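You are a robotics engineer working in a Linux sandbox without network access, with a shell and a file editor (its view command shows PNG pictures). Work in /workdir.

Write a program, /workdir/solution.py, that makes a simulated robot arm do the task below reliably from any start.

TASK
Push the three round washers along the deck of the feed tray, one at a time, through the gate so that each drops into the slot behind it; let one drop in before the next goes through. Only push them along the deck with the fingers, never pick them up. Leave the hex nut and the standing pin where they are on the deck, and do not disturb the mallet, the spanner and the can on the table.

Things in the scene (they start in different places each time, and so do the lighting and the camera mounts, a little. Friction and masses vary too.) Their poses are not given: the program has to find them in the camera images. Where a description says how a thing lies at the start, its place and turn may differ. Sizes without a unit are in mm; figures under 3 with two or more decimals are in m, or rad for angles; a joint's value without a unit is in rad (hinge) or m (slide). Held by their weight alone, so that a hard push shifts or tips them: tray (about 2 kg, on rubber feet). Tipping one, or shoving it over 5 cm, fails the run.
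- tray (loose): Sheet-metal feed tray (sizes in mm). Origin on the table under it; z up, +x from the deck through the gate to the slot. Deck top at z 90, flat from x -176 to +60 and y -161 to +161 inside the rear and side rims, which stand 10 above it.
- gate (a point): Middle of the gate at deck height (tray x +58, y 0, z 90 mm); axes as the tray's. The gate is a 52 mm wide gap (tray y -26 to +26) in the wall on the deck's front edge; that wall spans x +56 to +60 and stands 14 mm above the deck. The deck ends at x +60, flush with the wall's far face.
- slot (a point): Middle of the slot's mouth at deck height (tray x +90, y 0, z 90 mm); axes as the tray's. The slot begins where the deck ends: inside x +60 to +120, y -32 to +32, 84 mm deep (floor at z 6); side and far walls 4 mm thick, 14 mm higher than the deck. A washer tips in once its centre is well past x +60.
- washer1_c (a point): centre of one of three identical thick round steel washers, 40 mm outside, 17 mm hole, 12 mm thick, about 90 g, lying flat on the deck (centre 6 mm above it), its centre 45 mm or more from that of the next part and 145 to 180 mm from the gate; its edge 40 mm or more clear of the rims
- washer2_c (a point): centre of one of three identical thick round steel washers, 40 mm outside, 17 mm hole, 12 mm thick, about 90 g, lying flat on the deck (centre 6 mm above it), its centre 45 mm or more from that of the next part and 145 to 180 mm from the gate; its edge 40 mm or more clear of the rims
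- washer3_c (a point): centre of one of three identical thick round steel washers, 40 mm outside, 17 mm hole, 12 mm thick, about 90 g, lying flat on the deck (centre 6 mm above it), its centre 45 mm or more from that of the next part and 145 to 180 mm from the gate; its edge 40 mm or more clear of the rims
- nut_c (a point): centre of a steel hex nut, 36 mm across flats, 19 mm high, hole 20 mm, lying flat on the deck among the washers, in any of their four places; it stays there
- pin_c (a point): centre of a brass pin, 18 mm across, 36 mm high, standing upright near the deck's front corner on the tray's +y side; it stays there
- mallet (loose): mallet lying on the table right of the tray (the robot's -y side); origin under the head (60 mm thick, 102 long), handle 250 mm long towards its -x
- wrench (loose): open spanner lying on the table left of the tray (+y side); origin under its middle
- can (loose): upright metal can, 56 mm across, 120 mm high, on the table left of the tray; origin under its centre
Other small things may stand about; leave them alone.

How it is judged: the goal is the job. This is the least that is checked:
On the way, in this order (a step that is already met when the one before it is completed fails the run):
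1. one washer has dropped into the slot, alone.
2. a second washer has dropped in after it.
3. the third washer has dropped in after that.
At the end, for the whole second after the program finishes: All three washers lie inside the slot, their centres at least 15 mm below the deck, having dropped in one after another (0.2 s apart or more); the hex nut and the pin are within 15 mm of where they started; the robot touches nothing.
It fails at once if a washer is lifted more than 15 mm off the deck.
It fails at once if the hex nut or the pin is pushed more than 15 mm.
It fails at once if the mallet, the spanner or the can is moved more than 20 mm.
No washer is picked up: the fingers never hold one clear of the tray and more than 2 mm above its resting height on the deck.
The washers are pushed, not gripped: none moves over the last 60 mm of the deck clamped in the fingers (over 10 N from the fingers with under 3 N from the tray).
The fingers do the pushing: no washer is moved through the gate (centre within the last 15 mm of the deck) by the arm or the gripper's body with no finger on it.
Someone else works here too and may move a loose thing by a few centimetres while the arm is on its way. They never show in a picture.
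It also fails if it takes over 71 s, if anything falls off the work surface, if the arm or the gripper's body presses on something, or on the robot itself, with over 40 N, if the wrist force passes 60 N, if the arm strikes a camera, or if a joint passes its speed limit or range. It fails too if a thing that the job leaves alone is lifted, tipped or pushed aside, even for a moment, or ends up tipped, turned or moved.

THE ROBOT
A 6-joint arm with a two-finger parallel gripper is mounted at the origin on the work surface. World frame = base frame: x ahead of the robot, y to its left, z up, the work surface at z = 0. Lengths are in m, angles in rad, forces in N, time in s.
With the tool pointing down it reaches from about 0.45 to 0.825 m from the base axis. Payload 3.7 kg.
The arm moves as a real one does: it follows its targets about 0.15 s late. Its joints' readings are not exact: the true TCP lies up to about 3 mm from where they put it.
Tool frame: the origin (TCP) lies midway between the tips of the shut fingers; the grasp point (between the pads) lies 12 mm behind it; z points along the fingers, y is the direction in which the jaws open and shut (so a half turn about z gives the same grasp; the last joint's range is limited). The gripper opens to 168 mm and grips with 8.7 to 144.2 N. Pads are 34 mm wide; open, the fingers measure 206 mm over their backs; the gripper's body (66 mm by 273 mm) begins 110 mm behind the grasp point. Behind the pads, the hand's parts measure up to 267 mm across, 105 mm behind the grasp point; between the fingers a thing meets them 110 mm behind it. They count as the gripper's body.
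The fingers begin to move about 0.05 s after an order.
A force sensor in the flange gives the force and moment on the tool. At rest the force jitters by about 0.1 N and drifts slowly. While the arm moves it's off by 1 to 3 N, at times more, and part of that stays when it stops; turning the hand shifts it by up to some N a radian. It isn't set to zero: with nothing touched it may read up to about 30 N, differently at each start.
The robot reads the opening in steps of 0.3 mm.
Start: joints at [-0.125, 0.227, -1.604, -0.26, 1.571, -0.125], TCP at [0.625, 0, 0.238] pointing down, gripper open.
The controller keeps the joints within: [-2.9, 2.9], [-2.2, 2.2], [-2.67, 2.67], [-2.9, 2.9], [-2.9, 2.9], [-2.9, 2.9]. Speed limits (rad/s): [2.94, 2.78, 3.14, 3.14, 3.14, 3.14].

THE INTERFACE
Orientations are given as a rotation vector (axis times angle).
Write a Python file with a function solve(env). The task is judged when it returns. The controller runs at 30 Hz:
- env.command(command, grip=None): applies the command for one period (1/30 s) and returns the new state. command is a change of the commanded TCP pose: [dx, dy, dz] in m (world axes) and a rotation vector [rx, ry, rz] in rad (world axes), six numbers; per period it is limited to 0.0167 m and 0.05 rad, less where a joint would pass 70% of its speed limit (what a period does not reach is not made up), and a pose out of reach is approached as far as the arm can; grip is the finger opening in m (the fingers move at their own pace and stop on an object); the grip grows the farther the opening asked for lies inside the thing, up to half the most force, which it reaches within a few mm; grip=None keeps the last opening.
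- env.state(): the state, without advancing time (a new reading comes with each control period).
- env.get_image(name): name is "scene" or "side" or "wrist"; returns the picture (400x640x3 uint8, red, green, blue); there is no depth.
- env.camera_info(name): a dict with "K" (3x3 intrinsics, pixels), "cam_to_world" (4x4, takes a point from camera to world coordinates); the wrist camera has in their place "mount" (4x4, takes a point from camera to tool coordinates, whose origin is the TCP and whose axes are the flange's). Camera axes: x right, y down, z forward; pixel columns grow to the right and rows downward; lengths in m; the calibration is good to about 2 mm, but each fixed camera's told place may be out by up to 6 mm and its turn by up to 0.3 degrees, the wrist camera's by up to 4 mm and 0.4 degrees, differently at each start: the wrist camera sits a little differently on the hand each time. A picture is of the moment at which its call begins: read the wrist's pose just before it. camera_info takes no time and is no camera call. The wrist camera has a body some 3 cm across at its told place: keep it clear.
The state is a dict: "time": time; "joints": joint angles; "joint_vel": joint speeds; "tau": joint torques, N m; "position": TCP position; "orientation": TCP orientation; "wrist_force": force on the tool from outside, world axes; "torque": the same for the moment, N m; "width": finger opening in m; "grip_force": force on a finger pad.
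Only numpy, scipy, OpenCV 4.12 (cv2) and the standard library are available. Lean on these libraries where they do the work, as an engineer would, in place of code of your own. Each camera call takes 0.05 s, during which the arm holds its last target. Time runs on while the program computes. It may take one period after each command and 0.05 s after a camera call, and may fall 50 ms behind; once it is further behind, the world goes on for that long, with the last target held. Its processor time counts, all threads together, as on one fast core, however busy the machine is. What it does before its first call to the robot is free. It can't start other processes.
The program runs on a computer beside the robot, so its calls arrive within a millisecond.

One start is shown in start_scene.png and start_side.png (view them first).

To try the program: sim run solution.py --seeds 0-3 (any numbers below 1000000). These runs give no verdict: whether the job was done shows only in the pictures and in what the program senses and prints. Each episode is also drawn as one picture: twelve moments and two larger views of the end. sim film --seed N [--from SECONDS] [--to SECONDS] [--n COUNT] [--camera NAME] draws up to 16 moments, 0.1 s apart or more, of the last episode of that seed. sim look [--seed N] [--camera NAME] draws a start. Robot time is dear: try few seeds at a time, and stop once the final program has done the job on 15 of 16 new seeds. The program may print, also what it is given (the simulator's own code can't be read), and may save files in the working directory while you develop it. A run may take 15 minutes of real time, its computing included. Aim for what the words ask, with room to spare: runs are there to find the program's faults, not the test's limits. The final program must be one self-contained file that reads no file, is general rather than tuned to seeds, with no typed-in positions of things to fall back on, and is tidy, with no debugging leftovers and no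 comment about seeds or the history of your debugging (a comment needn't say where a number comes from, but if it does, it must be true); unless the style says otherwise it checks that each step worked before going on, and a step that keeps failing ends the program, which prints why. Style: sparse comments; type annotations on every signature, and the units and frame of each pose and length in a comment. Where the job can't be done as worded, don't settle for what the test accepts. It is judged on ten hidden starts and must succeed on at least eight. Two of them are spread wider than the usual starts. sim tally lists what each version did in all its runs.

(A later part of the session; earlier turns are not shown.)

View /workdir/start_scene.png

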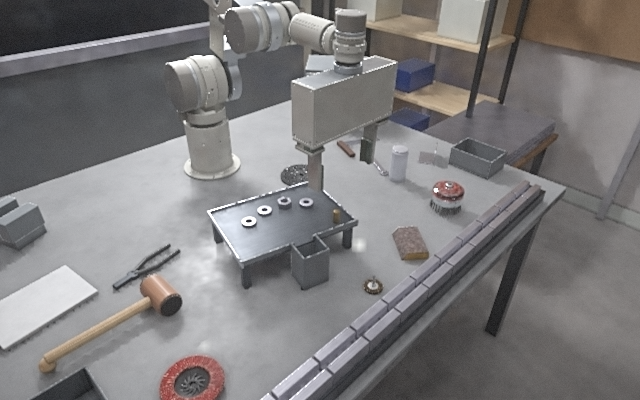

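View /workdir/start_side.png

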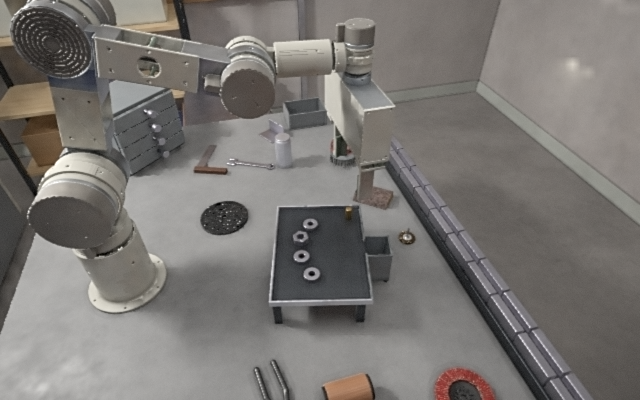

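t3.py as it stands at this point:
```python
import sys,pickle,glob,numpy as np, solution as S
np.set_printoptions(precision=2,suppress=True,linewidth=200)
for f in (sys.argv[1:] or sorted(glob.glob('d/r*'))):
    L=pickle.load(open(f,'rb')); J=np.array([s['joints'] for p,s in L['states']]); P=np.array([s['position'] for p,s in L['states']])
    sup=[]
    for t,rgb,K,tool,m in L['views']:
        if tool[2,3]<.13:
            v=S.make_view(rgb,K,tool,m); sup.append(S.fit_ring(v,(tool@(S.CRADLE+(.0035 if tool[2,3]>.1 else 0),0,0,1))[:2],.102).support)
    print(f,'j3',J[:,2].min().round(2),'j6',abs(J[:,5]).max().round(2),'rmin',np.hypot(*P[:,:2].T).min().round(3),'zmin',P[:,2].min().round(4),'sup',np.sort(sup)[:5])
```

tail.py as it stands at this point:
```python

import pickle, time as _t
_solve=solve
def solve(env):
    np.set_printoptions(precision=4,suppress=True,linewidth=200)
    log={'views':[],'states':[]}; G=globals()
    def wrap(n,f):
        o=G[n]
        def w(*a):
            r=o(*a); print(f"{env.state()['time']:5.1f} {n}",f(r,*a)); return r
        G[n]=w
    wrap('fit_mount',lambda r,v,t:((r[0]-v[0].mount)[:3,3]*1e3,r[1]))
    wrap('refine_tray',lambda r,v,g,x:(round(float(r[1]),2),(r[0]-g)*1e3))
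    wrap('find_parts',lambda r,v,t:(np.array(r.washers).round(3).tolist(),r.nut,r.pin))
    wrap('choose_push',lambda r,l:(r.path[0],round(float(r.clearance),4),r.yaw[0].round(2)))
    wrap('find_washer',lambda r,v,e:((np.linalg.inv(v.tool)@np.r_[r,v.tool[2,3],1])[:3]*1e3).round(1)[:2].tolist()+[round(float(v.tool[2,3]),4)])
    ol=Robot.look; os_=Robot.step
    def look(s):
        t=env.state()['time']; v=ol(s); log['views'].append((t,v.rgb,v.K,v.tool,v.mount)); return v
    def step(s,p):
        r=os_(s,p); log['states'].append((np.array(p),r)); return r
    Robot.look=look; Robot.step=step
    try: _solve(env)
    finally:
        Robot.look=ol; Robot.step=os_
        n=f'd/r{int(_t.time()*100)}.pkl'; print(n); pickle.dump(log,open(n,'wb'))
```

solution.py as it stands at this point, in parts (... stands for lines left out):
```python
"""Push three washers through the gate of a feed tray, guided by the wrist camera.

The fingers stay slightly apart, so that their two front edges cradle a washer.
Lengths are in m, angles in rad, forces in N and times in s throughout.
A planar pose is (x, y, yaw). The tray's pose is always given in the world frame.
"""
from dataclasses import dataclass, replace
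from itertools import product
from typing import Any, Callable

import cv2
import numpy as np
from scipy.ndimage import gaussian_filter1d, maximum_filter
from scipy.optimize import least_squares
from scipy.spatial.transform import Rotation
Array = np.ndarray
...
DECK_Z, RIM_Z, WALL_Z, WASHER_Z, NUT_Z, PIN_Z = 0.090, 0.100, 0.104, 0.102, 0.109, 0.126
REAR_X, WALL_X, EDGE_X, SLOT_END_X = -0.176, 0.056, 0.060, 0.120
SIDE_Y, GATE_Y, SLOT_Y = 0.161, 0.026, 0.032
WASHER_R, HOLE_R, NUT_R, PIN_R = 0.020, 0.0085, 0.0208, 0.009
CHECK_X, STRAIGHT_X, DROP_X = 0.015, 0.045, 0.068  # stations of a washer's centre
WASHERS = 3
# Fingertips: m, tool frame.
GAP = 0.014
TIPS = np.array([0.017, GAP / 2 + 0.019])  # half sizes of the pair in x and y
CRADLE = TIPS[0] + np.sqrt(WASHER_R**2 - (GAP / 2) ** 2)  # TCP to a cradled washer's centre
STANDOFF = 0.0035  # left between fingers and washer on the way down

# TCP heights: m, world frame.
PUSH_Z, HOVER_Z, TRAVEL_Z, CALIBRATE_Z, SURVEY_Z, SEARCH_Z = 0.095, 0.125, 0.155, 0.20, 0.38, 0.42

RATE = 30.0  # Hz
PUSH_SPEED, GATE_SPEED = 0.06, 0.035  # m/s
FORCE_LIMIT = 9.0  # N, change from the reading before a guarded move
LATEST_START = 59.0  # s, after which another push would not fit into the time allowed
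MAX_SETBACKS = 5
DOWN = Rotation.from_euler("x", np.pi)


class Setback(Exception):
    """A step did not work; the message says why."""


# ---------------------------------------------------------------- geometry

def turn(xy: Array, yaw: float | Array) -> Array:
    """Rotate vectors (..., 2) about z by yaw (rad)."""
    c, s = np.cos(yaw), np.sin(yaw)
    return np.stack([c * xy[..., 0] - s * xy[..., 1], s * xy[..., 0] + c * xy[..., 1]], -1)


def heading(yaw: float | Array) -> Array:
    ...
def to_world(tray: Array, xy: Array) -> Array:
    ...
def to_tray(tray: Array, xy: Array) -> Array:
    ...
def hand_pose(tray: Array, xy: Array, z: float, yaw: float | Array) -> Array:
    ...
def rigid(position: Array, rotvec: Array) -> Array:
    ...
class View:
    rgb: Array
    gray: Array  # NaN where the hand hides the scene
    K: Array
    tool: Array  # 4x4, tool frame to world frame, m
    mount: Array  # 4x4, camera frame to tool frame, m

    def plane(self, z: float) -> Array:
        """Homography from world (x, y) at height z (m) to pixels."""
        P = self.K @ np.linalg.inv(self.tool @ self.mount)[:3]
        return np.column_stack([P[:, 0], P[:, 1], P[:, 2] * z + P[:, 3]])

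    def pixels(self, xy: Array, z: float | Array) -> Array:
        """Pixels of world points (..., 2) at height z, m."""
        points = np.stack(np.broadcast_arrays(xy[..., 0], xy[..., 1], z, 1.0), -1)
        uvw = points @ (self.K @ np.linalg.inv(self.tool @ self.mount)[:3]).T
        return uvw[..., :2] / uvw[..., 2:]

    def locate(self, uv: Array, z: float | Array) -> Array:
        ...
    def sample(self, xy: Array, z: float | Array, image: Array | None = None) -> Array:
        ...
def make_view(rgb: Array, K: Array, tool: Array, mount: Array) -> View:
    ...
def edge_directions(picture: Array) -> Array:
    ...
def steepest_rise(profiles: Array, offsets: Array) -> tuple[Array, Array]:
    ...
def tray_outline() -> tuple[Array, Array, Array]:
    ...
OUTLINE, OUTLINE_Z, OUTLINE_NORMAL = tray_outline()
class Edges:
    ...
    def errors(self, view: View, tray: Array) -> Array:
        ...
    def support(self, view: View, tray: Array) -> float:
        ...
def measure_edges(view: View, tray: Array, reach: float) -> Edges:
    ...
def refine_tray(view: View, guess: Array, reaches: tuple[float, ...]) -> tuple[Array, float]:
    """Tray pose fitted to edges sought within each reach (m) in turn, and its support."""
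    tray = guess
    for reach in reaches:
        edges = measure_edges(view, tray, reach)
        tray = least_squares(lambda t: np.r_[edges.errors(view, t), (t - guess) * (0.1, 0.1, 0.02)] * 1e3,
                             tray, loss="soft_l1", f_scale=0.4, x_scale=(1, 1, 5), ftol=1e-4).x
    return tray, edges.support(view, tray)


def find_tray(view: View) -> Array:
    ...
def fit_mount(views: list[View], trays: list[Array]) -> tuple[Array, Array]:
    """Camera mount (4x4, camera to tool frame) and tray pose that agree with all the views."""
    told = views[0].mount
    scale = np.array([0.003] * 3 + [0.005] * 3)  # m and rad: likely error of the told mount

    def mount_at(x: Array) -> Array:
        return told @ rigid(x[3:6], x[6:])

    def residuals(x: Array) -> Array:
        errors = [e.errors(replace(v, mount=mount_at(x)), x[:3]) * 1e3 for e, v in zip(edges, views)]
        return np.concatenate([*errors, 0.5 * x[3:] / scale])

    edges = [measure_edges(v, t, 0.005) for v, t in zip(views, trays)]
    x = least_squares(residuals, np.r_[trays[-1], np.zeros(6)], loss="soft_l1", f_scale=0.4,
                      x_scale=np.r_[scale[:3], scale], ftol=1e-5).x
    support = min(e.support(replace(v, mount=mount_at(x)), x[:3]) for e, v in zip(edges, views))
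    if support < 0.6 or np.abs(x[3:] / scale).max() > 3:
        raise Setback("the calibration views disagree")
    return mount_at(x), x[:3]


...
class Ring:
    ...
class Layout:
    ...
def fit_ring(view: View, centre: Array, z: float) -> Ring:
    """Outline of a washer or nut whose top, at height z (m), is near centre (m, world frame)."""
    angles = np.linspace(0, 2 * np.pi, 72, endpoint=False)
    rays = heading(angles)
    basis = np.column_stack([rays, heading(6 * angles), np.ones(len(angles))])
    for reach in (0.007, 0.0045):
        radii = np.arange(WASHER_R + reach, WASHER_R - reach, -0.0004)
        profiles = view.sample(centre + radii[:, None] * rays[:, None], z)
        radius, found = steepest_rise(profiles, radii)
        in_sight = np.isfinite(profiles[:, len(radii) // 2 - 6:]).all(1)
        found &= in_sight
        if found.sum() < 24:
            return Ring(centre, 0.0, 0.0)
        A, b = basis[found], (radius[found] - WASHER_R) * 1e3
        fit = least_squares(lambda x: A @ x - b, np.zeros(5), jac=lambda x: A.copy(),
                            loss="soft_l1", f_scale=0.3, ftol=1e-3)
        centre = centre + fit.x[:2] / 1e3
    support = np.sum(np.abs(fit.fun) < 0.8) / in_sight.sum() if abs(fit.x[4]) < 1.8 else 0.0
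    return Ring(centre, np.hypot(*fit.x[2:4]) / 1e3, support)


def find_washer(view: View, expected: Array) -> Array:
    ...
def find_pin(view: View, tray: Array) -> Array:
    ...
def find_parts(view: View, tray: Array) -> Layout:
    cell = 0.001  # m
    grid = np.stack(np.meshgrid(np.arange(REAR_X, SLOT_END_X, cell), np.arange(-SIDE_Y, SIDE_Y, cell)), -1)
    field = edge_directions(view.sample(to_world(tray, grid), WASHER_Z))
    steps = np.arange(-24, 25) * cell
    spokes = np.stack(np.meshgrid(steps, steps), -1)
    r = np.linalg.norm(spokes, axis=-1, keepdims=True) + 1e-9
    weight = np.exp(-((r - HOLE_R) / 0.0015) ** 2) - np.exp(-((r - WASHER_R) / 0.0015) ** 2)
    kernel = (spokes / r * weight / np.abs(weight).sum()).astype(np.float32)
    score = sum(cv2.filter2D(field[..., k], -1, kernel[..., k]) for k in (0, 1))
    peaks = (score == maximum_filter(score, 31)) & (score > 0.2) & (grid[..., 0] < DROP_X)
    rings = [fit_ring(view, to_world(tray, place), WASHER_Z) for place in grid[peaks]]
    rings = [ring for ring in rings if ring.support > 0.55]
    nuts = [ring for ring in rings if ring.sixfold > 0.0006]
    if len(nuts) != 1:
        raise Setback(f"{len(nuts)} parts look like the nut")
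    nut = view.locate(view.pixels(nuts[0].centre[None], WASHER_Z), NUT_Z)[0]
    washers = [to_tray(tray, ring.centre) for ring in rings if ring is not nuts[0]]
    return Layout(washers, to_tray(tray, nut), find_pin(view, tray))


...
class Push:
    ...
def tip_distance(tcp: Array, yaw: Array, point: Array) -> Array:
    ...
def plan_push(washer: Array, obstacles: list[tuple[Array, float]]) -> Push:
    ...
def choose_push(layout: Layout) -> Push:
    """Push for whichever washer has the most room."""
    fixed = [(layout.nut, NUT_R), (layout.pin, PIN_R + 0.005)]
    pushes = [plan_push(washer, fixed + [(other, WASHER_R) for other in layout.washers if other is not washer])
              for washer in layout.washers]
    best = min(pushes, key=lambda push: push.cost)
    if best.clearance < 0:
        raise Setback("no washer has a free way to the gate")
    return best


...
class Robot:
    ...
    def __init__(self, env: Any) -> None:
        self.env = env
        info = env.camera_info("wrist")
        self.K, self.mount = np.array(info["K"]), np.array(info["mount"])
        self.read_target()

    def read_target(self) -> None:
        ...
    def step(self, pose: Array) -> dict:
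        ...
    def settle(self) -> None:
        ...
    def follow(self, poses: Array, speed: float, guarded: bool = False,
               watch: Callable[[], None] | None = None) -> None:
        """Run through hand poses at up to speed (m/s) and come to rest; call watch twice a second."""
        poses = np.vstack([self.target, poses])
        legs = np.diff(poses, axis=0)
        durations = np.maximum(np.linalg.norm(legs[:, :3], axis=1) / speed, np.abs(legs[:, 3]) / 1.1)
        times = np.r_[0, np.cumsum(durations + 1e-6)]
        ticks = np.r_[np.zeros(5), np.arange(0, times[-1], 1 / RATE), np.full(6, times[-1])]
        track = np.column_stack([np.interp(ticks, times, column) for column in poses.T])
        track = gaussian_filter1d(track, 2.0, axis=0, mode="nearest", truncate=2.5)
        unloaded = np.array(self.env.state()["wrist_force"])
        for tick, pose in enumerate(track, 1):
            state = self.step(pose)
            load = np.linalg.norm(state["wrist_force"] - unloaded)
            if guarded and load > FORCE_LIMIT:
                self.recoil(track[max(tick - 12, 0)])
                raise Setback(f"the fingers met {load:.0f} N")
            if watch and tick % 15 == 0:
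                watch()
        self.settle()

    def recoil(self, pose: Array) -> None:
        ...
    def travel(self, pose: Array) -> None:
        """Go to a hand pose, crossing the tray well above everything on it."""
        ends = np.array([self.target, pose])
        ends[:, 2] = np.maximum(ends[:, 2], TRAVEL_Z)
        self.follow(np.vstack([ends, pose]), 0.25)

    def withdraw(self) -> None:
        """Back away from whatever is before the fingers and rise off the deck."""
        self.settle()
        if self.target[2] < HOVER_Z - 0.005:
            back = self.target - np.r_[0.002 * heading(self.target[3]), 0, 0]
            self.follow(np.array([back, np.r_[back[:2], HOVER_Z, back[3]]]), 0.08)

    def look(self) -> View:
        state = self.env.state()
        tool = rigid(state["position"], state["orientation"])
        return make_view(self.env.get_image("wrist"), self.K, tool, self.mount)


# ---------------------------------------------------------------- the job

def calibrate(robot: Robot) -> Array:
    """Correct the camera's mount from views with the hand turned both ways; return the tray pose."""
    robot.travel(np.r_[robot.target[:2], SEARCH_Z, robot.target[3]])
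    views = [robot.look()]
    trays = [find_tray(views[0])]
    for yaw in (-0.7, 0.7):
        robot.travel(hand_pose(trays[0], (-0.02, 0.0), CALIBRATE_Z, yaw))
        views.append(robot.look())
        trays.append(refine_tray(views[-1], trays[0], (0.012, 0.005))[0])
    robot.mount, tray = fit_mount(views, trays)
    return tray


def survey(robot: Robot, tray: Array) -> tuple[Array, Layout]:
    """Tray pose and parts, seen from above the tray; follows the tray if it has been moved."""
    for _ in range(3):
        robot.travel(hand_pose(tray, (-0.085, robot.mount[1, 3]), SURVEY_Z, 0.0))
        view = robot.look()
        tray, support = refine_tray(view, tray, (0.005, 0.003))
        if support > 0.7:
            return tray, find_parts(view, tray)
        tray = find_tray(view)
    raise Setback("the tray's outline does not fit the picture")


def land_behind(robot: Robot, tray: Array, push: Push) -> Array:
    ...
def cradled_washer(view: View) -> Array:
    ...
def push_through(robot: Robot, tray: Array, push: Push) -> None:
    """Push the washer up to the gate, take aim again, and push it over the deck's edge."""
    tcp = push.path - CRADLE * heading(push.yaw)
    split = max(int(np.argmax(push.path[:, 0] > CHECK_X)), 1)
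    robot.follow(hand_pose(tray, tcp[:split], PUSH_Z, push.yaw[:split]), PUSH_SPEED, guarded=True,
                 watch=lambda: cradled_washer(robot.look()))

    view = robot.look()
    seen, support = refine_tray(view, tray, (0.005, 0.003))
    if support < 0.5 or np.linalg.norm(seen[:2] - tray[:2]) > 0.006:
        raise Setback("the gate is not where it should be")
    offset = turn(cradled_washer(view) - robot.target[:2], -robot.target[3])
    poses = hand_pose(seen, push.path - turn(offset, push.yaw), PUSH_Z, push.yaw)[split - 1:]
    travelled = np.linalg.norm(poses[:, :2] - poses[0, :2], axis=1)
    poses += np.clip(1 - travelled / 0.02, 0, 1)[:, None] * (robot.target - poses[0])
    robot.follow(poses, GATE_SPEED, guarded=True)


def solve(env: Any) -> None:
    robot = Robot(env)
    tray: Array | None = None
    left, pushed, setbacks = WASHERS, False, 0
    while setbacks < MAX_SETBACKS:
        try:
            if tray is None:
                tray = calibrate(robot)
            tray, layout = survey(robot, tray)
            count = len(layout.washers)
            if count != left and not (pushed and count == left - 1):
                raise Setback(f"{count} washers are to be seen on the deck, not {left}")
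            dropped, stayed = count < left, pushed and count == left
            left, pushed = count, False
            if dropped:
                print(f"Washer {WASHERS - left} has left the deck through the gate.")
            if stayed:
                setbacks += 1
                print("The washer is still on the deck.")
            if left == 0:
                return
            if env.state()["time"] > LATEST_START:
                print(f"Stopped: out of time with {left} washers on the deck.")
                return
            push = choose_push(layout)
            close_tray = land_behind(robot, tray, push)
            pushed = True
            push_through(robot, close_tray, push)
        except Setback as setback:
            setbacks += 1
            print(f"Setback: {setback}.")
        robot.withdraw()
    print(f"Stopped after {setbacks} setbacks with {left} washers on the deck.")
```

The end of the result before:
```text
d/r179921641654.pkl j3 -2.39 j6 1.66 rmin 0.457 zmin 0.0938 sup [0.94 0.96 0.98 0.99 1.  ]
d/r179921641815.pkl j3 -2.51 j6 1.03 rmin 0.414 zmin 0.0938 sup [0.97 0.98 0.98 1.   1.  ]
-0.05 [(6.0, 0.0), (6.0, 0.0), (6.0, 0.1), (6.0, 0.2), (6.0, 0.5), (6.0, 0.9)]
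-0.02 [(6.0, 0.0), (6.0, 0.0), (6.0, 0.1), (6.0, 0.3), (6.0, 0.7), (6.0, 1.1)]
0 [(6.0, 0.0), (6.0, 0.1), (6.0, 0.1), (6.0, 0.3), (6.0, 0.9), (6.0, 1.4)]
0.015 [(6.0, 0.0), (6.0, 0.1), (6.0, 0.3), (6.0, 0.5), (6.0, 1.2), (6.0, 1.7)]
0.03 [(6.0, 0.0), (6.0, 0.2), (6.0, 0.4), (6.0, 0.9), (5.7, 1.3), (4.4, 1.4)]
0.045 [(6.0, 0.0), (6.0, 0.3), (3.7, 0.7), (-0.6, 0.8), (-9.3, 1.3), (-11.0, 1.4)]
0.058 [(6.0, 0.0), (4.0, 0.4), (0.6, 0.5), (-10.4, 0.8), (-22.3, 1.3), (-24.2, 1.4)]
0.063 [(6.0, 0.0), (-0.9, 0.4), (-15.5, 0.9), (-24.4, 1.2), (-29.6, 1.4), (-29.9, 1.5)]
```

```bash
cd /workdir; python3 - <<'E'
s=open('solution.py').read()
def r(a,b):
    global s
    assert s.count(a)==1,a
    s=s.replace(a,b)
i=s.index('    def plane('); j=s.index('    def pixels(')
s=s[:i]+s[j:]
r('= 0.095, 0.125,','= 0.096, 0.125,')
r('PUSH_SPEED, GATE_SPEED = 0.06, 0.035  # m/s','TRAVEL_SPEED, PUSH_SPEED, GATE_SPEED = 0.3, 0.06, 0.035  # m/s')
r('pose]), 0.25)','pose]), TRAVEL_SPEED)')
r('LATEST_START = 59.0','LATEST_START = 58.0')
r('(grid[..., 0] < DROP_X)','(grid[..., 0] < EDGE_X + 0.005)')
r('''    tray = guess
    for reach in reaches:
        edges = measure_edges(view, tray, reach)
        tray = least_squares(lambda t: np.r_[edges.errors(view, t), (t - guess) * (0.1, 0.1, 0.02)] * 1e3,
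                             tray, loss="soft_l1", f_scale=0.4, x_scale=(1, 1, 5), ftol=1e-4).x
''','''
    def residuals(pose: Array) -> Array:
        return np.r_[edges.errors(view, pose), (pose - guess) * (0.1, 0.1, 0.02)] * 1e3

    tray = guess
    for reach in reaches:
        edges = measure_edges(view, tray, reach)
        tray = least_squares(residuals, tray, loss="soft_l1", f_scale=0.4, x_scale=(1, 1, 5), ftol=1e-4).x
''')
r('''np.ones(len(angles))])
''','''np.ones(len(angles))])

    def residuals(x: Array) -> Array:
        """x: shift of the centre, six-cornered part and excess radius; mm."""
        return basis[found] @ x - (radius[found] - WASHER_R) * 1e3

''')
r('''        A, b = basis[found], (radius[found] - WASHER_R) * 1e3
        fit = least_squares(lambda x: A @ x - b, np.zeros(5), jac=lambda x: A.copy(),
                            loss="soft_l1", f_scale=0.3, ftol=1e-3)
''','''        fit = least_squares(residuals, np.zeros(5), loss="soft_l1", f_scale=0.3, ftol=1e-3)
''')
r('key=lambda push: push.cost','key=attrgetter("cost")')
r('from typing','from operator import attrgetter\nfrom typing')
r('measure_edges(v, t, 0.005)','measure_edges(v, t, 0.003)')
r('support < 0.6 or np.abs(x[3:]','support < 0.55 or np.abs(x[3:]')
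r('watch: Callable[[], None] | None','watch: Callable[[View], Any] | None')
r('and come to rest; call watch twice a second."""','and come to rest; watch gets two views a second."""')
r('                watch()\n        self.settle()\n','''                watch(self.look())
        self.settle()
        if np.linalg.norm(self.target[:3] - poses[-1, :3]) > 0.005:
            raise Setback("the arm did not reach its goal")
''')
r('watch=lambda: cradled_washer(robot.look()))','watch=cradled_washer)')
r('''def survey(robot: Robot, tray: Array) -> tuple[Array, Layout]:
    """Tray pose and parts, seen from above the tray; follows the tray if it has been moved."""''',
'''def survey(robot: Robot, tray: Array, aside: float) -> tuple[Array, Layout]:
    """Tray pose and parts, seen from above at y = aside (m, tray frame); follows a moved tray."""''')
r('robot.mount[1, 3]), SURVEY_Z','aside + robot.mount[1, 3]), SURVEY_Z')
r('''            tray, layout = survey(robot, tray)
''','''            # Each setback changes the viewpoint, in case glare was to blame.
            tray, layout = survey(robot, tray, (0.0, 0.05, -0.05)[setbacks % 3])
''')
r('''        if self.target[2] < HOVER_Z - 0.005:
            back = self.target - np.r_[0.002 * heading(self.target[3]), 0, 0]
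            self.follow(np.array([back, np.r_[back[:2], HOVER_Z, back[3]]]), 0.08)
''','''        if self.target[2] < HOVER_Z - 0.005:
            back = self.target - np.r_[0.002 * heading(self.target[3]), 0, 0]
            self.glide(np.array([back, np.r_[back[:2], HOVER_Z, back[3]]]), 0.08)
''') if 0 else None
r('''        self.settle()
        if self.target[2] < HOVER_Z - 0.005:
            back =''','''        if self.target[2] < HOVER_Z - 0.005:
            back =''')
r('''            if tray is None:
''','''            robot.withdraw()
            if tray is None:
''')
r('''        robot.withdraw()
    print(f"Stopped after''','''            robot.settle()
    with suppress(Setback):
        robot.withdraw()
    print(f"Stopped after''')
r('from dataclasses','from contextlib import suppress\nfrom dataclasses')
open('solution.py','w').write(s)
t=open('tail.py').read()
t=t.replace("    wrap('find_washer'","    if 0: wrap('find_washer'").replace("    ol=Robot.look;","""    fw=find_washer; W=[]
    def fw2(v,e):
        r=fw(v,e)
        if v.tool[2,3]<.1: W.append((np.linalg.inv(v.tool)@np.r_[r,v.tool[2,3],1])[:2]*1e3)
        return r
    G['find_washer']=fw2
    ol=Robot.look;""").replace("        n=f'd/r","        if W: print('cradle',np.min(W,0).round(1),np.max(W,0).round(1))\n        n=f'd/r")
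open('tail.py','w').write(t)
E
cat solution.py tail.py > dbg.py; time sim run dbg.py --seeds 100-103; python3 t3.py
```

```text
seed 100: ran (45.35 s, 0.45 s of it while the program computed)
  peaks (forces smoothed over 0.04 s; joint_speed as a share of its limit): {'wrist_N': 3.36, 'joint_speed': 0.38}
  printed:
      1.8 refine_tray (0.96, array([-0.6015,  0.6896,  7.9039]))
      3.7 refine_tray (0.97, array([0.6788, 1.5165, 0.5688]))
      5.8 refine_tray (0.96, array([-1.0857, -2.0395, -0.6689]))
      5.8 fit_mount (array([ 4.9024, -1.4552,  0.6714]), array([ 0.6263,  0.0397, -0.3758]))
      7.4 refine_tray (0.99, array([-1.7968,  0.2045,  0.9961]))
      7.4 find_parts ([[-0.07, -0.089], [-0.104, 0.034], [-0.07, 0.09]], array([-0.1028, -0.037 ]), array([0.014, 0.122]))
      7.5 choose_push (array([-0.1035,  0.0339]), 0.006, np.float64(-0.11))
     14.4 refine_tray (0.99, array([ 1.6214,  0.3202, -0.0831]))
     19.5 refine_tray (0.98, array([ 0.0388, -0.0336, -0.0896]))
     19.5 find_parts ([[-0.07, -0.089], [-0.069, 0.09]], array([-0.1027, -0.0369]), array([0.014, 0.122]))
    Washer 1 has left the deck through the gate.
     19.6 choose_push (array([-0.0695,  0.09  ]), 0.006, np.float64(-0.73))
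     26.6 refine_tray (1.0, array([ 1.9551,  0.2509, -0.5499]))
     31.8 refine_tray (0.98, array([-0.004 ,  0.0133,  0.0502]))
     31.8 find_parts ([[-0.07, -0.089]], array([-0.1027, -0.0369]), array([0.014, 0.122]))
    Washer 2 has left the deck through the gate.
     31.8 choose_push (array([-0.0698, -0.0886]), 0.006, np.float64(0.72))
     38.9 refine_tray (1.0, array([0.3033, 0.23  , 0.2884]))
     44.0 refine_tray (0.98, array([-0.0376, -0.0173, -1.0264]))
     44.0 find_parts ([], array([-0.1026, -0.037 ]), array([0.014, 0.122]))
    Washer 3 has left the deck through the gate.
    cradle [34.6 -1.8] [35.6 -1.1]
    d/r179921670937.pkl
seed 101: ran (44.96 s, 0.51 s of it while the program computed)
  peaks (forces smoothed over 0.04 s; joint_speed as a share of its limit): {'wrist_N': 3.37, 'joint_speed': 0.41}
  printed:
      1.8 refine_tray (0.93, array([-0.1726,  0.2729,  2.1754]))
      3.5 refine_tray (0.93, array([ 1.0331,  0.5071, -1.3758]))
      5.7 refine_tray (1.0, array([ 1.2227, -3.2322, -2.4979]))
      5.7 fit_mount (array([ 2.9333, -1.6225,  0.8988]), array([ 0.5653, -0.0204,  0.0783]))
      7.2 refine_tray (0.98, array([0.2244, 1.1329, 0.6313]))
      7.2 find_parts ([[-0.08, -0.084], [-0.099, -0.037], [-0.106, 0.026]], array([-0.0786,  0.0878]), array([0.006, 0.12 ]))
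      7.3 choose_push (array([-0.1063,  0.0259]), 0.006, np.float64(-0.06))
     14.3 refine_tray (0.89, array([-0.1653, -1.3955,  0.5915]))
     19.3 refine_tray (0.98, array([ 0.1158,  0.0033, -0.3913]))
     19.3 find_parts ([[-0.08, -0.084], [-0.099, -0.037]], array([-0.0787,  0.0877]), array([0.006, 0.12 ]))
    Washer 1 has left the deck through the gate.
     19.4 choose_push (array([-0.0799, -0.0844]), 0.006, np.float64(0.34))
     26.5 refine_tray (1.0, array([ 0.2345, -1.0746,  0.3397]))
     31.7 refine_tray (0.98, array([ 0.0012, -0.0138, -0.1011]))
     31.7 find_parts ([[-0.099, -0.037]], array([-0.0787,  0.0877]), array([0.006, 0.12 ]))
    Washer 2 has left the deck through the gate.
     31.7 choose_push (array([-0.0993, -0.0368]), 0.006, np.float64(0.29))
     38.6 refine_tray (0.89, array([ 0.1639, -1.1221,  0.376 ]))
     43.6 refine_tray (0.98, array([-0.0125,  0.0157,  0.1904]))
     43.6 find_parts ([], array([-0.0787,  0.0877]), array([0.006, 0.12 ]))
    Washer 3 has left the deck through the gate.
    cradle [34.4 -1.9] [35.  -0.3]
    d/r179921670313.pkl
seed 102: ran (44.88 s, 0.53 s of it while the program computed)
  peaks (forces smoothed over 0.04 s; joint_speed as a share of its limit): {'wrist_N': 3.41, 'joint_speed': 0.41}
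  printed:
      1.8 refine_tray (0.56, array([ 0.1374, -0.8151,  6.9733]))
      3.5 refine_tray (0.74, array([-1.2089, -0.4759, -2.3809]))
      5.5 refine_tray (0.79, array([-1.367 , -0.4257,  2.5691]))
      5.5 fit_mount (array([ 0.481 , -0.7605, -3.4378]), array([ 0.6233,  0.0572, -0.1647]))
      7.1 refine_tray (0.98, array([-0.8588,  0.4875,  1.2221]))
      7.1 find_parts ([[-0.074, -0.091], [-0.102, 0.033], [-0.071, 0.085]], array([-0.0989, -0.0364]), array([0.018, 0.116]))
      7.2 choose_push (array([-0.1018,  0.0331]), 0.006, np.float64(-0.35))
     14.1 refine_tray (0.95, array([ 0.7822, -0.1357, -0.8604]))
     19.1 refine_tray (0.99, array([ 0.1978, -0.0883, -1.475 ]))
     19.1 find_parts ([[-0.074, -0.091], [-0.071, 0.085]], array([-0.099 , -0.0365]), array([0.018, 0.116]))
    Washer 1 has left the deck through the gate.
     19.2 choose_push (array([-0.0711,  0.0851]), 0.006, np.float64(-0.87))
     26.2 refine_tray (1.0, array([0.5387, 0.2886, 0.1271]))
     31.3 refine_tray (1.0, array([-0.0057, -0.0649, -0.9159]))
     31.3 find_parts ([[-0.074, -0.091]], array([-0.0989, -0.0365]), array([0.018, 0.118]))
    Washer 2 has left the deck through the gate.
     31.3 choose_push (array([-0.0741, -0.0907]), 0.006, np.float64(0.55))
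     38.4 refine_tray (0.97, array([-0.0856, -0.3939,  2.0676]))
     43.5 refine_tray (0.98, array([0.2006, 0.0184, 0.845 ]))
     43.5 find_parts ([], array([-0.0991, -0.0365]), array([0.018, 0.118]))
    Washer 3 has left the deck through the gate.
    cradle [35.1 -2.3] [35.6 -1.1]
    d/r179921669316.pkl
seed 103: ran (51.32 s, 0.6 s of it while the program computed)
  peaks (forces smoothed over 0.04 s; joint_speed as a share of its limit): {'wrist_N': 3.4, 'joint_speed': 0.39}
  printed:
      1.7 refine_tray (0.95, array([-1.9531, -0.3753,  1.5421]))
      3.4 refine_tray (1.0, array([ 0.3257, -0.1309,  0.1662]))
      5.5 refine_tray (0.98, array([ 3.232 , -3.1331, -1.6402]))
    Setback: the calibration views disagree.
      7.7 refine_tray (0.95, array([ 0.0921, -1.2614,  0.8034]))
      9.8 refine_tray (1.0, array([-3.4327,  2.3403,  0.8732]))
     11.9 refine_tray (0.97, array([-0.5224, -0.6554, -0.8278]))
     11.9 fit_mount (array([ 3.9948, -1.2438,  0.1106]), array([ 0.5875, -0.0499,  0.2796]))
     13.5 refine_tray (1.0, array([-1.043 ,  0.1108, -1.32  ]))
     13.5 find_parts ([[-0.103, -0.034], [-0.107, 0.039], [-0.081, 0.084]], array([-0.0718, -0.0956]), array([0.022, 0.124]))
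     13.5 choose_push (array([-0.103 , -0.0337]), 0.006, np.float64(0.11))
     20.6 refine_tray (0.89, array([-0.6371,  0.7204,  1.5234]))
     25.6 refine_tray (1.0, array([0.2653, 0.1169, 0.4751]))
     25.6 find_parts ([[-0.107, 0.039], [-0.081, 0.084]], array([-0.0721, -0.0956]), array([0.022, 0.124]))
    Washer 1 has left the deck through the gate.
     25.6 choose_push (array([-0.0806,  0.0837]), 0.006, np.float64(-0.42))
     32.6 refine_tray (1.0, array([ 0.2139,  0.565 , -0.0629]))
     37.8 refine_tray (1.0, array([-0.1186, -0.0034,  0.5053]))
     37.8 find_parts ([[-0.107, 0.039]], array([-0.072 , -0.0956]), array([0.022, 0.122]))
    Washer 2 has left the deck through the gate.
     37.8 choose_push (array([-0.1067,  0.039 ]), 0.006, np.float64(-0.05))
     44.9 refine_tray (1.0, array([-0.0453,  0.5838,  0.5168]))
     50.0 refine_tray (1.0, array([ 0.077 , -0.0061, -0.4052]))
     50.0 find_parts ([], array([-0.072 , -0.0956]), array([0.022, 0.122]))
    Washer 3 has left the deck through the gate.
    cradle [34.8 -1. ] [35.5 -0.6]
    d/r179921671058.pkl
seed 100 drawn, picture: /workdir/pics/film_8_100.png
seed 101 drawn, picture: /workdir/pics/film_8_101.png
seed 102 drawn, picture: /workdir/pics/film_8_102.png
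seed 103 drawn, picture: /workdir/pics/film_8_103.png
4 run
d/r179921641654.pkl j3 -2.39 j6 1.66 rmin 0.457 zmin 0.0938 sup [0.94 0.96 0.98 0.99 1.  ]
d/r179921641815.pkl j3 -2.51 j6 1.03 rmin 0.414 zmin 0.0938 sup [0.97 0.98 0.98 1.   1.  ]
d/r179921669316.pkl j3 -2.26 j6 1.23 rmin 0.497 zmin 0.0951 sup [0.96 0.98 0.98 0.98 0.98]
d/r179921670313.pkl j3 -2.51 j6 1.25 rmin 0.417 zmin 0.0948 sup [1. 1. 1. 1. 1.]
d/r179921670937.pkl j3 -2.28 j6 1.39 rmin 0.49 zmin 0.0951 sup [1. 1. 1. 1. 1.]
d/r179921671058.pkl j3 -2.45 j6 1.22 rmin 0.436 zmin 0.0949 sup [0.98 0.99 0.99 1.   1.  ]

real	2m45.506s
user	0m0.046s
sys	0m0.034s
```

```bash
cd /workdir; cat > t4.py <<'E'
import sys,pickle,glob,numpy as np,cv2, solution as S
from dataclasses import replace
np.set_printoptions(precision=2,suppress=True,linewidth=200)
ls=S.least_squares; last=[]
def spy(*a,**k):
    r=ls(*a,**k); last[:]=[r]; return r
S.least_squares=spy; I=[]
for f in sorted(glob.glob('d/r*')):
    L=pickle.load(open(f,'rb')); V=[S.make_view(*v[1:]) for v in L['views'][:3]]
    t0=S.find_tray(V[0]); T=[t0]+[S.refine_tray(v,t0,(.012,.005))[0] for v in V[1:]]
    try: S.fit_mount(V,T); ok=1
    except S.Setback: ok=0
    x=last[0].x; m=V[0].mount@S.rigid(x[3:6],x[6:]); E=[S.measure_edges(v,t,.003) for v,t in zip(V,T)]
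    print(f,ok,x[3:]*1e3,np.array([e.support(replace(v,mount=m),x[:3]) for e,v in zip(E,V)]),last[0].nfev, np.median(abs(last[0].fun)).round(2))
    if f[-8:-4] in('1058','9316'):
      for e,v in zip(E,V):
        im=v.rgb[...,::-1].copy(); er=e.errors(replace(v,mount=m),x[:3])*1e3
        for p,q in zip(e.uv,er): cv2.circle(im,tuple(np.rint(p).astype(int).tolist()),2,(0,255,0) if abs(q)<.5 else (0,255,255) if abs(q)<1.2 else (0,0,255) if q>0 else (255,0,0),-1)
        I.append(im)
cv2.imwrite('m.png',np.vstack([np.hstack(I[i:i+3]) for i in range(0,len(I),3)]))
E
python3 t4.py
```

View /workdir/m.png

```text
d/r179921641654.pkl 1 [-1.96 -3.35  2.53  0.27  3.93 -7.95] [1. 1. 1.] 12 0.1
d/r179921641815.pkl 1 [-4.44 -4.05 -0.11 -1.1  12.67 -4.07] [1.   0.98 0.98] 15 0.14
d/r179921669316.pkl 1 [-0.76  0.43 -3.45 -3.33  3.09 -2.  ] [1.   0.99 0.99] 12 0.13
d/r179921670313.pkl 1 [-1.62 -3.07  0.1   0.77  4.6  -6.99] [0.93 1.   1.  ] 13 0.14
d/r179921670937.pkl 1 [-1.45 -4.91 -0.63 -5.3   4.49  0.31] [0.95 0.98 0.98] 13 0.12
d/r179921671058.pkl 0 [ -3.49  -3.67  -1.01  -1.87   5.62 -20.28] [0.95 1.   0.99] 14 0.11
```

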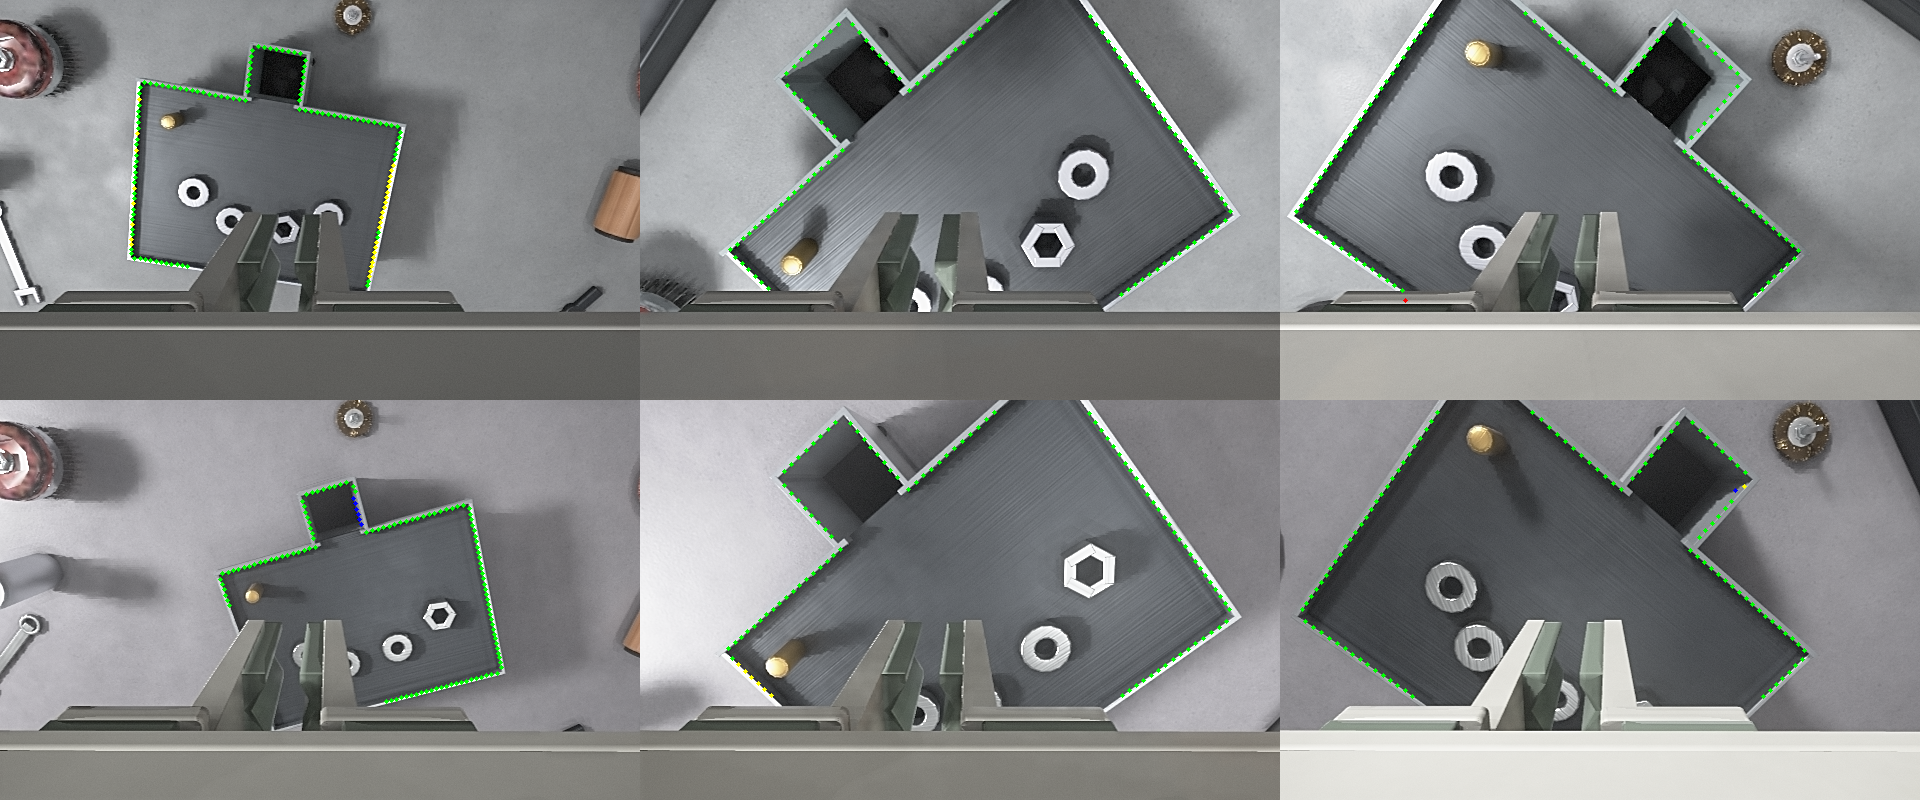

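```bash
cd /workdir; cat > t5.py <<'E'
import sys,pickle,glob,numpy as np,cv2, solution as S
from dataclasses import replace
from scipy.optimize import least_squares
np.set_printoptions(precision=1,suppress=True,linewidth=200)
for f in sorted(glob.glob('d/r*')):
    L=pickle.load(open(f,'rb')); V=[S.make_view(*v[1:]) for v in L['views'][:3]]
    t0=S.find_tray(V[0]); T=[t0]+[S.refine_tray(v,t0,(.012,.005))[0] for v in V[1:]]
    E=[S.measure_edges(v,t,.003) for v,t in zip(V,T)]; told=V[0].mount
    low=[S.make_view(*v[1:]) for v in L['views'] if v[3][2,3]<.1][3::3]
    print(f)
    for name,use,own,w in (('A',(0,1,2),0,.5),('B',(1,2),0,.5),('B2',(1,2),0,2),('C',(0,1,2),1,.5),('C2',(0,1,2),1,2)):
        sc=np.array([.003]*3+[.005]*3)
        def res(x):
            m=told@S.rigid(x[3:6],x[6:9])
            return np.concatenate([E[i].errors(replace(V[i],mount=m),x[:3]+(x[9:] if i==0 and own else 0))*1e3 for i in use]+[w*x[3:9]/sc,x[9:]])
        x=least_squares(res,np.r_[T[-1],np.zeros(9)],loss='soft_l1',f_scale=.4,x_scale=.003).x
        m=told@S.rigid(x[3:6],x[6:9]); c=[]
        for v in low:
            v=replace(v,mount=m); r=S.fit_ring(v,(v.tool@(S.CRADLE,0,0,1))[:2],.102); c.append((np.linalg.inv(v.tool)@np.r_[r.centre,v.tool[2,3],1])[:2]*1e3)
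        print('  ',name,x[3:9]*1e3,np.median(c,0))
E
python3 t5.py
```

```text
d/r179921641654.pkl
   A [-2.  -3.3  2.5  0.3  3.9 -7.9] [35.5 -0.6]
   B [-1.7 -3.   2.6  0.9  3.1  1.1] [35.4 -0.5]
   B2 [-1.6 -3.   2.6  0.8  2.7  0.5] [35.4 -0.4]
   C [-1.1 -3.1  2.6  0.6  1.6  0.9] [35.4 -0.3]
   C2 [-1.1 -3.   2.6  0.8  1.4  0.4] [35.4 -0.2]
d/r179921641815.pkl
   A [-4.4 -4.  -0.1 -1.1 12.7 -4.1] [34.5 -1.5]
   B [-3.9 -4.6 -0.  -2.9 11.1  1.7] [34.7 -1.3]
   B2 [-3.7 -3.8 -0.  -0.7 10.7  0.5] [34.4 -1.2]
   C [-4.2 -5.6 -0.  -5.8 11.9  1.7] [35.1 -1.5]
   C2 [-4.3 -5.1 -0.1 -4.5 12.1  0.5] [34.9 -1.5]
d/r179921669316.pkl
   A [-0.8  0.4 -3.4 -3.3  3.1 -2. ] [35.2 -1.5]
   B [-0.4  0.3 -3.2 -3.5  2.   0.6] [35.3 -1.4]
   B2 [-0.2  0.6 -3.2 -2.7  1.6  0.3] [35.2 -1.3]
   C [-0.   0.3 -3.4 -3.9  1.   0.4] [35.2 -1.2]
   C2 [ 0.1  0.5 -3.4 -3.2  0.8  0.1] [35.2 -1.2]
d/r179921670313.pkl
   A [-1.6 -3.1  0.1  0.8  4.6 -7. ] [34.5 -1.5]
   B [-0.9 -4.   0.3 -2.2  2.5  0.9] [35.  -1.2]
   B2 [-0.7 -3.4  0.3 -0.4  1.9  0.4] [34.7 -1.2]
   C [-0.9 -4.1  0.2 -2.6  2.4  0.9] [35.  -1.2]
   C2 [-0.7 -3.4  0.2 -0.8  2.   0.4] [34.7 -1.2]
d/r179921670937.pkl
   A [-1.4 -4.9 -0.6 -5.3  4.5  0.3] [35.2 -1.6]
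   B [-1.4 -4.6 -0.5 -4.3  4.2  1.3] [35.1 -1.6]
   B2 [-1.1 -3.7 -0.5 -1.5  3.6  0.5] [34.7 -1.5]
   C [-1.  -5.2 -0.6 -6.1  3.3  1.1] [35.3 -1.5]
   C2 [-0.8 -4.4 -0.6 -3.9  2.6  0.5] [35.  -1.4]
d/r179921671058.pkl
   A [ -3.5  -3.7  -1.   -1.9   5.6 -20.3] [34.7 -1.6]
   B [-1.4 -3.7 -0.9 -2.9 -0.3  0.3] [34.9 -0.8]
   B2 [-1.3 -2.9 -0.9 -0.7 -0.4  0.1] [34.6 -0.8]
   C [-1.4 -3.4 -0.9 -2.1 -0.4  0.3] [34.7 -0.8]
   C2 [-1.4 -3.1 -0.9 -1.2 -0.3  0.1] [34.6 -0.8]
```

```bash
cd /workdir; python3 - <<'E'
s=open('solution.py').read()
def r(a,b):
    global s
    assert s.count(a)==1,a
    s=s.replace(a,b)
r('0.5 * x[3:] / scale]','x[3:] / scale]')
r('scale).max() > 3:','scale).max() > 4:')
r('''    views = [robot.look()]
    trays = [find_tray(views[0])]
''','''    rough = find_tray(robot.look())
    views, trays = [], []
''')
r('hand_pose(trays[0], (-0.02','hand_pose(rough, (-0.02')
r('refine_tray(views[-1], trays[0], (0.012','refine_tray(views[-1], rough, (0.012')
open('solution.py','w').write(s)
E
cat > shift.py <<'E'

class Shift:
    def __init__(s,env): s.e=env; s.off=np.zeros(3); s.todo=[(4.3,np.array([.012,.028,0])),(15.0,np.array([.02,-.025,0]))]; s.q=[]
    def __getattr__(s,n): return getattr(s.e,n)
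    def fix(s,st): st=dict(st); st['position']=st['position']-s.off; return st
    def state(s): return s.fix(s.e.state())
    def command(s,c,g=None):
        c=np.array(c,float); st=s.e.state()
        if s.todo and st['time']>s.todo[0][0] and st['position'][2]>.17 and np.abs(c).max()>.003:
            s.q=[s.todo.pop(0)[1]/8]*8; print('SHIFT',st['time'])
        if s.q: d=s.q.pop(); c[:3]+=d; s.off=s.off+d
        return s.fix(s.e.command(c,g))
_s2=solve
def solve(env): _s2(Shift(env))
E
cat solution.py tail.py shift.py > dbg2.py; sim run dbg2.py --seeds 104-105
```

```text
seed 104: ran (52.88 s, 0.88 s of it while the program computed)
  peaks (forces smoothed over 0.04 s; joint_speed as a share of its limit): {'wrist_N': 3.37, 'joint_speed': 0.41}
  printed:
      1.7 refine_tray (1.0, array([-0.2916, -0.604 ,  8.4867]))
      3.5 refine_tray (1.0, array([ 0.3985,  0.7259, -0.7242]))
    SHIFT 4.3167
      5.6 refine_tray (0.47, array([-6.3019, -5.8296,  1.2996]))
    Setback: the calibration views disagree.
      7.7 refine_tray (1.0, array([ 0.8394, -1.1589,  7.7464]))
      9.8 refine_tray (1.0, array([1.4833, 1.6881, 0.0227]))
     11.9 refine_tray (1.0, array([-0.5093, -0.8603, -0.6841]))
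     11.9 fit_mount (array([3.0243, 0.1121, 1.1433]), array([ 0.5988,  0.07  , -0.3066]))
     13.5 refine_tray (1.0, array([-1.1105,  0.4289,  1.387 ]))
     13.5 find_parts ([[-0.079, -0.086], [-0.104, -0.028], [-0.079, 0.087]], array([-0.1022,  0.0371]), array([0.02 , 0.116]))
     13.5 choose_push (array([-0.1038, -0.0282]), 0.006, np.float64(0.08))
     20.5 refine_tray (0.89, array([0.2788, 0.5574, 0.198 ]))
    SHIFT 24.2833
     25.6 refine_tray (0.03, array([ 2.5553, -0.7109, -9.0024]))
     25.8 refine_tray (0.99, array([-1.1838,  0.0475,  6.6714]))
     26.8 refine_tray (1.0, array([-0.2372, -0.0592, -1.0277]))
     26.8 find_parts ([[-0.078, -0.087], [-0.079, 0.086]], array([-0.1024,  0.0369]), array([0.018, 0.116]))
    Washer 1 has left the deck through the gate.
     26.8 choose_push (array([-0.0784, -0.0866]), 0.006, np.float64(0.77))
     34.1 refine_tray (0.96, array([-0.0808,  0.3564,  3.1562]))
     39.2 refine_tray (1.0, array([-0.0668,  0.0589,  1.4828]))
     39.2 find_parts ([[-0.079, 0.086]], array([-0.1022,  0.0371]), array([0.02 , 0.116]))
    Washer 2 has left the deck through the gate.
     39.2 choose_push (array([-0.0789,  0.0865]), 0.006, np.float64(-0.35))
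     46.2 refine_tray (0.95, array([1.3158, 0.1672, 0.5121]))
     51.5 refine_tray (1.0, array([-0.0379,  0.0385,  0.6134]))
     51.5 find_parts ([], array([-0.1021,  0.0371]), array([0.02 , 0.116]))
    Washer 3 has left the deck through the gate.
    cradle [34.2 -1. ] [35.3 -0.2]
    d/r179921730338.pkl
seed 105: ran (39.92 s, 1.0 s of it while the program computed)
  peaks (forces smoothed over 0.04 s; joint_speed as a share of its limit): {'wrist_N': 21.32, 'joint_speed': 0.36}
  printed:
      1.7 refine_tray (1.0, array([2.1922, 0.5916, 4.6354]))
      3.4 refine_tray (1.0, array([-2.3022, -0.8838,  0.0119]))
    SHIFT 4.3083
      5.5 refine_tray (0.55, array([-10.9106, -12.317 ,   1.1597]))
      5.5 fit_mount (array([8.7466, 5.0672, 0.5837]), array([0.6033, 0.0683, 0.005 ]))
      6.9 refine_tray (0.38, array([-3.7794, -0.017 ,  1.1539]))
      7.2 refine_tray (0.96, array([-0.9667, -1.7234,  5.3762]))
      8.0 refine_tray (0.96, array([-0.0783,  0.0054, -0.1952]))
      8.0 find_parts ([[-0.078, -0.094], [-0.104, -0.036], [-0.078, 0.09]], array([-0.1102,  0.029 ]), array([0.022, 0.124]))
      8.0 choose_push (array([-0.1042, -0.036 ]), 0.006, np.float64(0.13))
    Setback: the fingers met 15 N.
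     14.7 refine_tray (0.99, array([-0.208 ,  0.0033, -0.8582]))
     14.7 find_parts ([[-0.078, -0.094], [-0.105, -0.035], [-0.078, 0.09]], array([-0.1102,  0.029 ]), array([0.022, 0.124]))
     14.8 choose_push (array([-0.1046, -0.0355]), 0.006, np.float64(0.12))
    SHIFT 15.0333
    Setback: the washer is not where it should be.
     18.9 refine_tray (0.16, array([ 1.6763, -6.1195,  3.2623]))
     19.1 refine_tray (0.99, array([0.8889, 0.2932, 4.7096]))
     20.1 refine_tray (0.99, array([-0.2516,  0.1154, -0.1649]))
     20.1 find_parts ([[-0.078, -0.094], [-0.105, -0.036], [-0.078, 0.09]], array([-0.1102,  0.0291]), array([0.022, 0.124]))
     20.1 choose_push (array([-0.1047, -0.0356]), 0.006, np.float64(0.12))
    Setback: the fingers met 15 N.
     26.8 refine_tray (0.97, array([0.0356, 0.1496, 0.7238]))
     26.9 find_parts ([[-0.079, -0.094], [-0.105, -0.035], [-0.078, 0.09]], array([-0.1104,  0.0291]), array([0.02 , 0.124]))
     26.9 choose_push (array([-0.1054, -0.035 ]), 0.006, np.float64(0.04))
    Setback: the fingers met 16 N.
     33.6 refine_tray (0.99, array([-0.5054,  0.0288, -0.4578]))
     33.6 find_parts ([[-0.078, -0.094], [-0.105, -0.035], [-0.078, 0.09]], array([-0.1101,  0.0291]), array([0.022, 0.124]))
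     33.7 choose_push (array([-0.1054, -0.0347]), 0.006, np.float64(0.04))
    Setback: the fingers met 15 N.
    Stopped after 5 setbacks with 3 washers on the deck.
    d/r179921721014.pkl
seed 104 drawn, picture: /workdir/pics/film_10_104.png
seed 105 drawn, picture: /workdir/pics/film_10_105.png
2 run
```

```bash
cd /workdir; python3 - <<'E'
s=open('solution.py').read()
def r(a,b):
    global s
    assert s.count(a)==1,a
    s=s.replace(a,b)
r('support < 0.55 or np.abs(x[3:]','support < 0.75 or np.abs(x[3:]')
i=s.index('def calibrate'); j=s.index('def survey')
s=s[:i]+'''def calibrate(robot: Robot, aside: float) -> Array:
    """Correct the camera's mount by turning the hand at y = aside (m, tray frame); return the tray pose."""
    robot.mount = robot.told_mount
    robot.travel(np.r_[robot.target[:2], SEARCH_Z, robot.target[3]])
    overview = robot.look()
    rough = find_tray(overview)
    views, trays = [], []
    for yaw in (-0.7, 0.7):
        robot.travel(hand_pose(rough, (-0.02, aside), CALIBRATE_Z, yaw))
        views.append(robot.look())
        trays.append(refine_tray(views[-1], rough, (0.012, 0.005))[0])
    mount, tray = fit_mount(views, trays)
    before, support = refine_tray(replace(overview, mount=mount), tray, (0.008, 0.003))
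    if support < 0.6 or np.linalg.norm(before[:2] - tray[:2]) > 0.006:
        raise Setback("the tray moved during the calibration")
    robot.mount = mount
    return tray


'''+s[j:]
r('''        self.K, self.mount = np.array(info["K"]), np.array(info["mount"])
''','''        self.K = np.array(info["K"])
        self.mount = self.told_mount = np.array(info["mount"])  # 4x4, camera frame to tool frame, m
''')
r('''says why."""
''','''says why."""


class Bump(Setback):
    """The fingers met something, which puts the calibration in doubt."""
''')
r('raise Setback(f"the fingers met','raise Bump(f"the fingers met')
r('''        try:
            robot.withdraw()
            if tray is None:
                tray = calibrate(robot)
            # Each setback changes the viewpoint, in case glare was to blame.
            tray, layout = survey(robot, tray, (0.0, 0.05, -0.05)[setbacks % 3])
''','''        aside = (0.0, 0.04, -0.04)[setbacks % 3]  # m: a new viewpoint, in case glare was to blame
        try:
            robot.withdraw()
            if tray is None:
                tray = calibrate(robot, aside)
            tray, layout = survey(robot, tray, aside)
''')
r('''            robot.settle()
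    with''','''            if isinstance(setback, Bump):
                tray = None
            robot.settle()
    with''')
open('solution.py','w').write(s)
E
cat > t6.py <<'E'
import pickle,glob,numpy as np, solution as S
from dataclasses import replace
np.set_printoptions(precision=2,suppress=True)
for f in sorted(glob.glob('d/r*')):
    L=pickle.load(open(f,'rb')); V=[S.make_view(*v[1:]) for v in L['views'][:3]]
    t0=S.find_tray(V[0]); T=[S.refine_tray(v,t0,(.012,.005))[0] for v in V[1:]]
    try: m,t=S.fit_mount(V[1:],T)
    except S.Setback as e: print(f,e); continue
    b,s=S.refine_tray(replace(V[0],mount=m),t,(.008,.003)); print(f,(b-t)*1e3,round(s,2))
E
python3 t6.py; cat solution.py tail.py shift.py > dbg2.py; sim run dbg2.py --seeds 105
```

```text
d/r179921641654.pkl [1.58 0.11 0.27] 1.0
d/r179921641815.pkl [-1.06  0.41 -0.41] 1.0
d/r179921669316.pkl [0.2  0.28 0.52] 1.0
d/r179921670313.pkl [-0.66  0.74  1.05] 0.93
d/r179921670937.pkl [0.42 0.16 0.57] 0.94
d/r179921671058.pkl [-1.2   1.46  0.65] 0.95
d/r179921721014.pkl the calibration views disagree
d/r179921730338.pkl the calibration views disagree
seed 105: ran (52.82 s, 0.92 s of it while the program computed)
  peaks (forces smoothed over 0.04 s; joint_speed as a share of its limit): {'wrist_N': 3.4, 'joint_speed': 0.36}
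  printed:
      1.7 refine_tray (1.0, array([2.1922, 0.5916, 4.6354]))
      3.4 refine_tray (1.0, array([-2.3022, -0.8838,  0.0119]))
    SHIFT 4.3083
      5.5 refine_tray (0.55, array([-10.9106, -12.317 ,   1.1597]))
    Setback: the calibration views disagree.
      7.5 refine_tray (1.0, array([ 1.9488, -2.3604,  4.2429]))
      9.6 refine_tray (1.0, array([-3.8422, -1.4408,  0.8663]))
     11.7 refine_tray (1.0, array([-0.2133, -1.5838, -0.3817]))
     11.7 fit_mount (array([ 0.837 , -4.3198,  0.8263]), array([0.5906, 0.0533, 0.0042]))
     11.7 refine_tray (1.0, array([ 0.4907,  0.6159, -0.3248]))
     13.2 refine_tray (1.0, array([-0.3127,  0.6868, -1.0168]))
     13.2 find_parts ([[-0.078, -0.094], [-0.104, -0.036], [-0.078, 0.09]], array([-0.1102,  0.029 ]), array([0.022, 0.124]))
     13.3 choose_push (array([-0.1042, -0.0359]), 0.006, np.float64(0.13))
     20.3 refine_tray (0.96, array([ 0.0605, -0.3216,  1.257 ]))
    SHIFT 24.075
     25.4 refine_tray (0.18, array([ 2.222 , -1.3346, -9.2832]))
     25.7 refine_tray (0.97, array([0.7273, 0.2433, 6.1641]))
     26.6 refine_tray (1.0, array([-0.0667, -0.0442, -2.6104]))
     26.6 find_parts ([[-0.078, -0.094], [-0.078, 0.09]], array([-0.1102,  0.029 ]), array([0.022, 0.124]))
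    Washer 1 has left the deck through the gate.
     26.6 choose_push (array([-0.0777,  0.0896]), 0.006, np.float64(-0.7))
     33.8 refine_tray (0.94, array([ 0.7719,  0.0639, -0.205 ]))
     38.9 refine_tray (1.0, array([0.2592, 0.0575, 1.2933]))
     38.9 find_parts ([[-0.079, -0.094]], array([-0.1104,  0.0291]), array([0.022, 0.124]))
    Washer 2 has left the deck through the gate.
     38.9 choose_push (array([-0.0785, -0.0943]), 0.006, np.float64(0.56))
     46.4 refine_tray (1.0, array([-0.1224, -0.3129, -0.2251]))
     51.5 refine_tray (1.0, array([-0.008 , -0.0168, -0.2115]))
     51.5 find_parts ([], array([-0.1104,  0.0291]), array([0.022, 0.124]))
    Washer 3 has left the deck through the gate.
    cradle [34.4 -1.2] [35.2 -0.3]
    d/r179921770357.pkl
seed 105 drawn, picture: /workdir/pics/film_11_105.png
1 run
```

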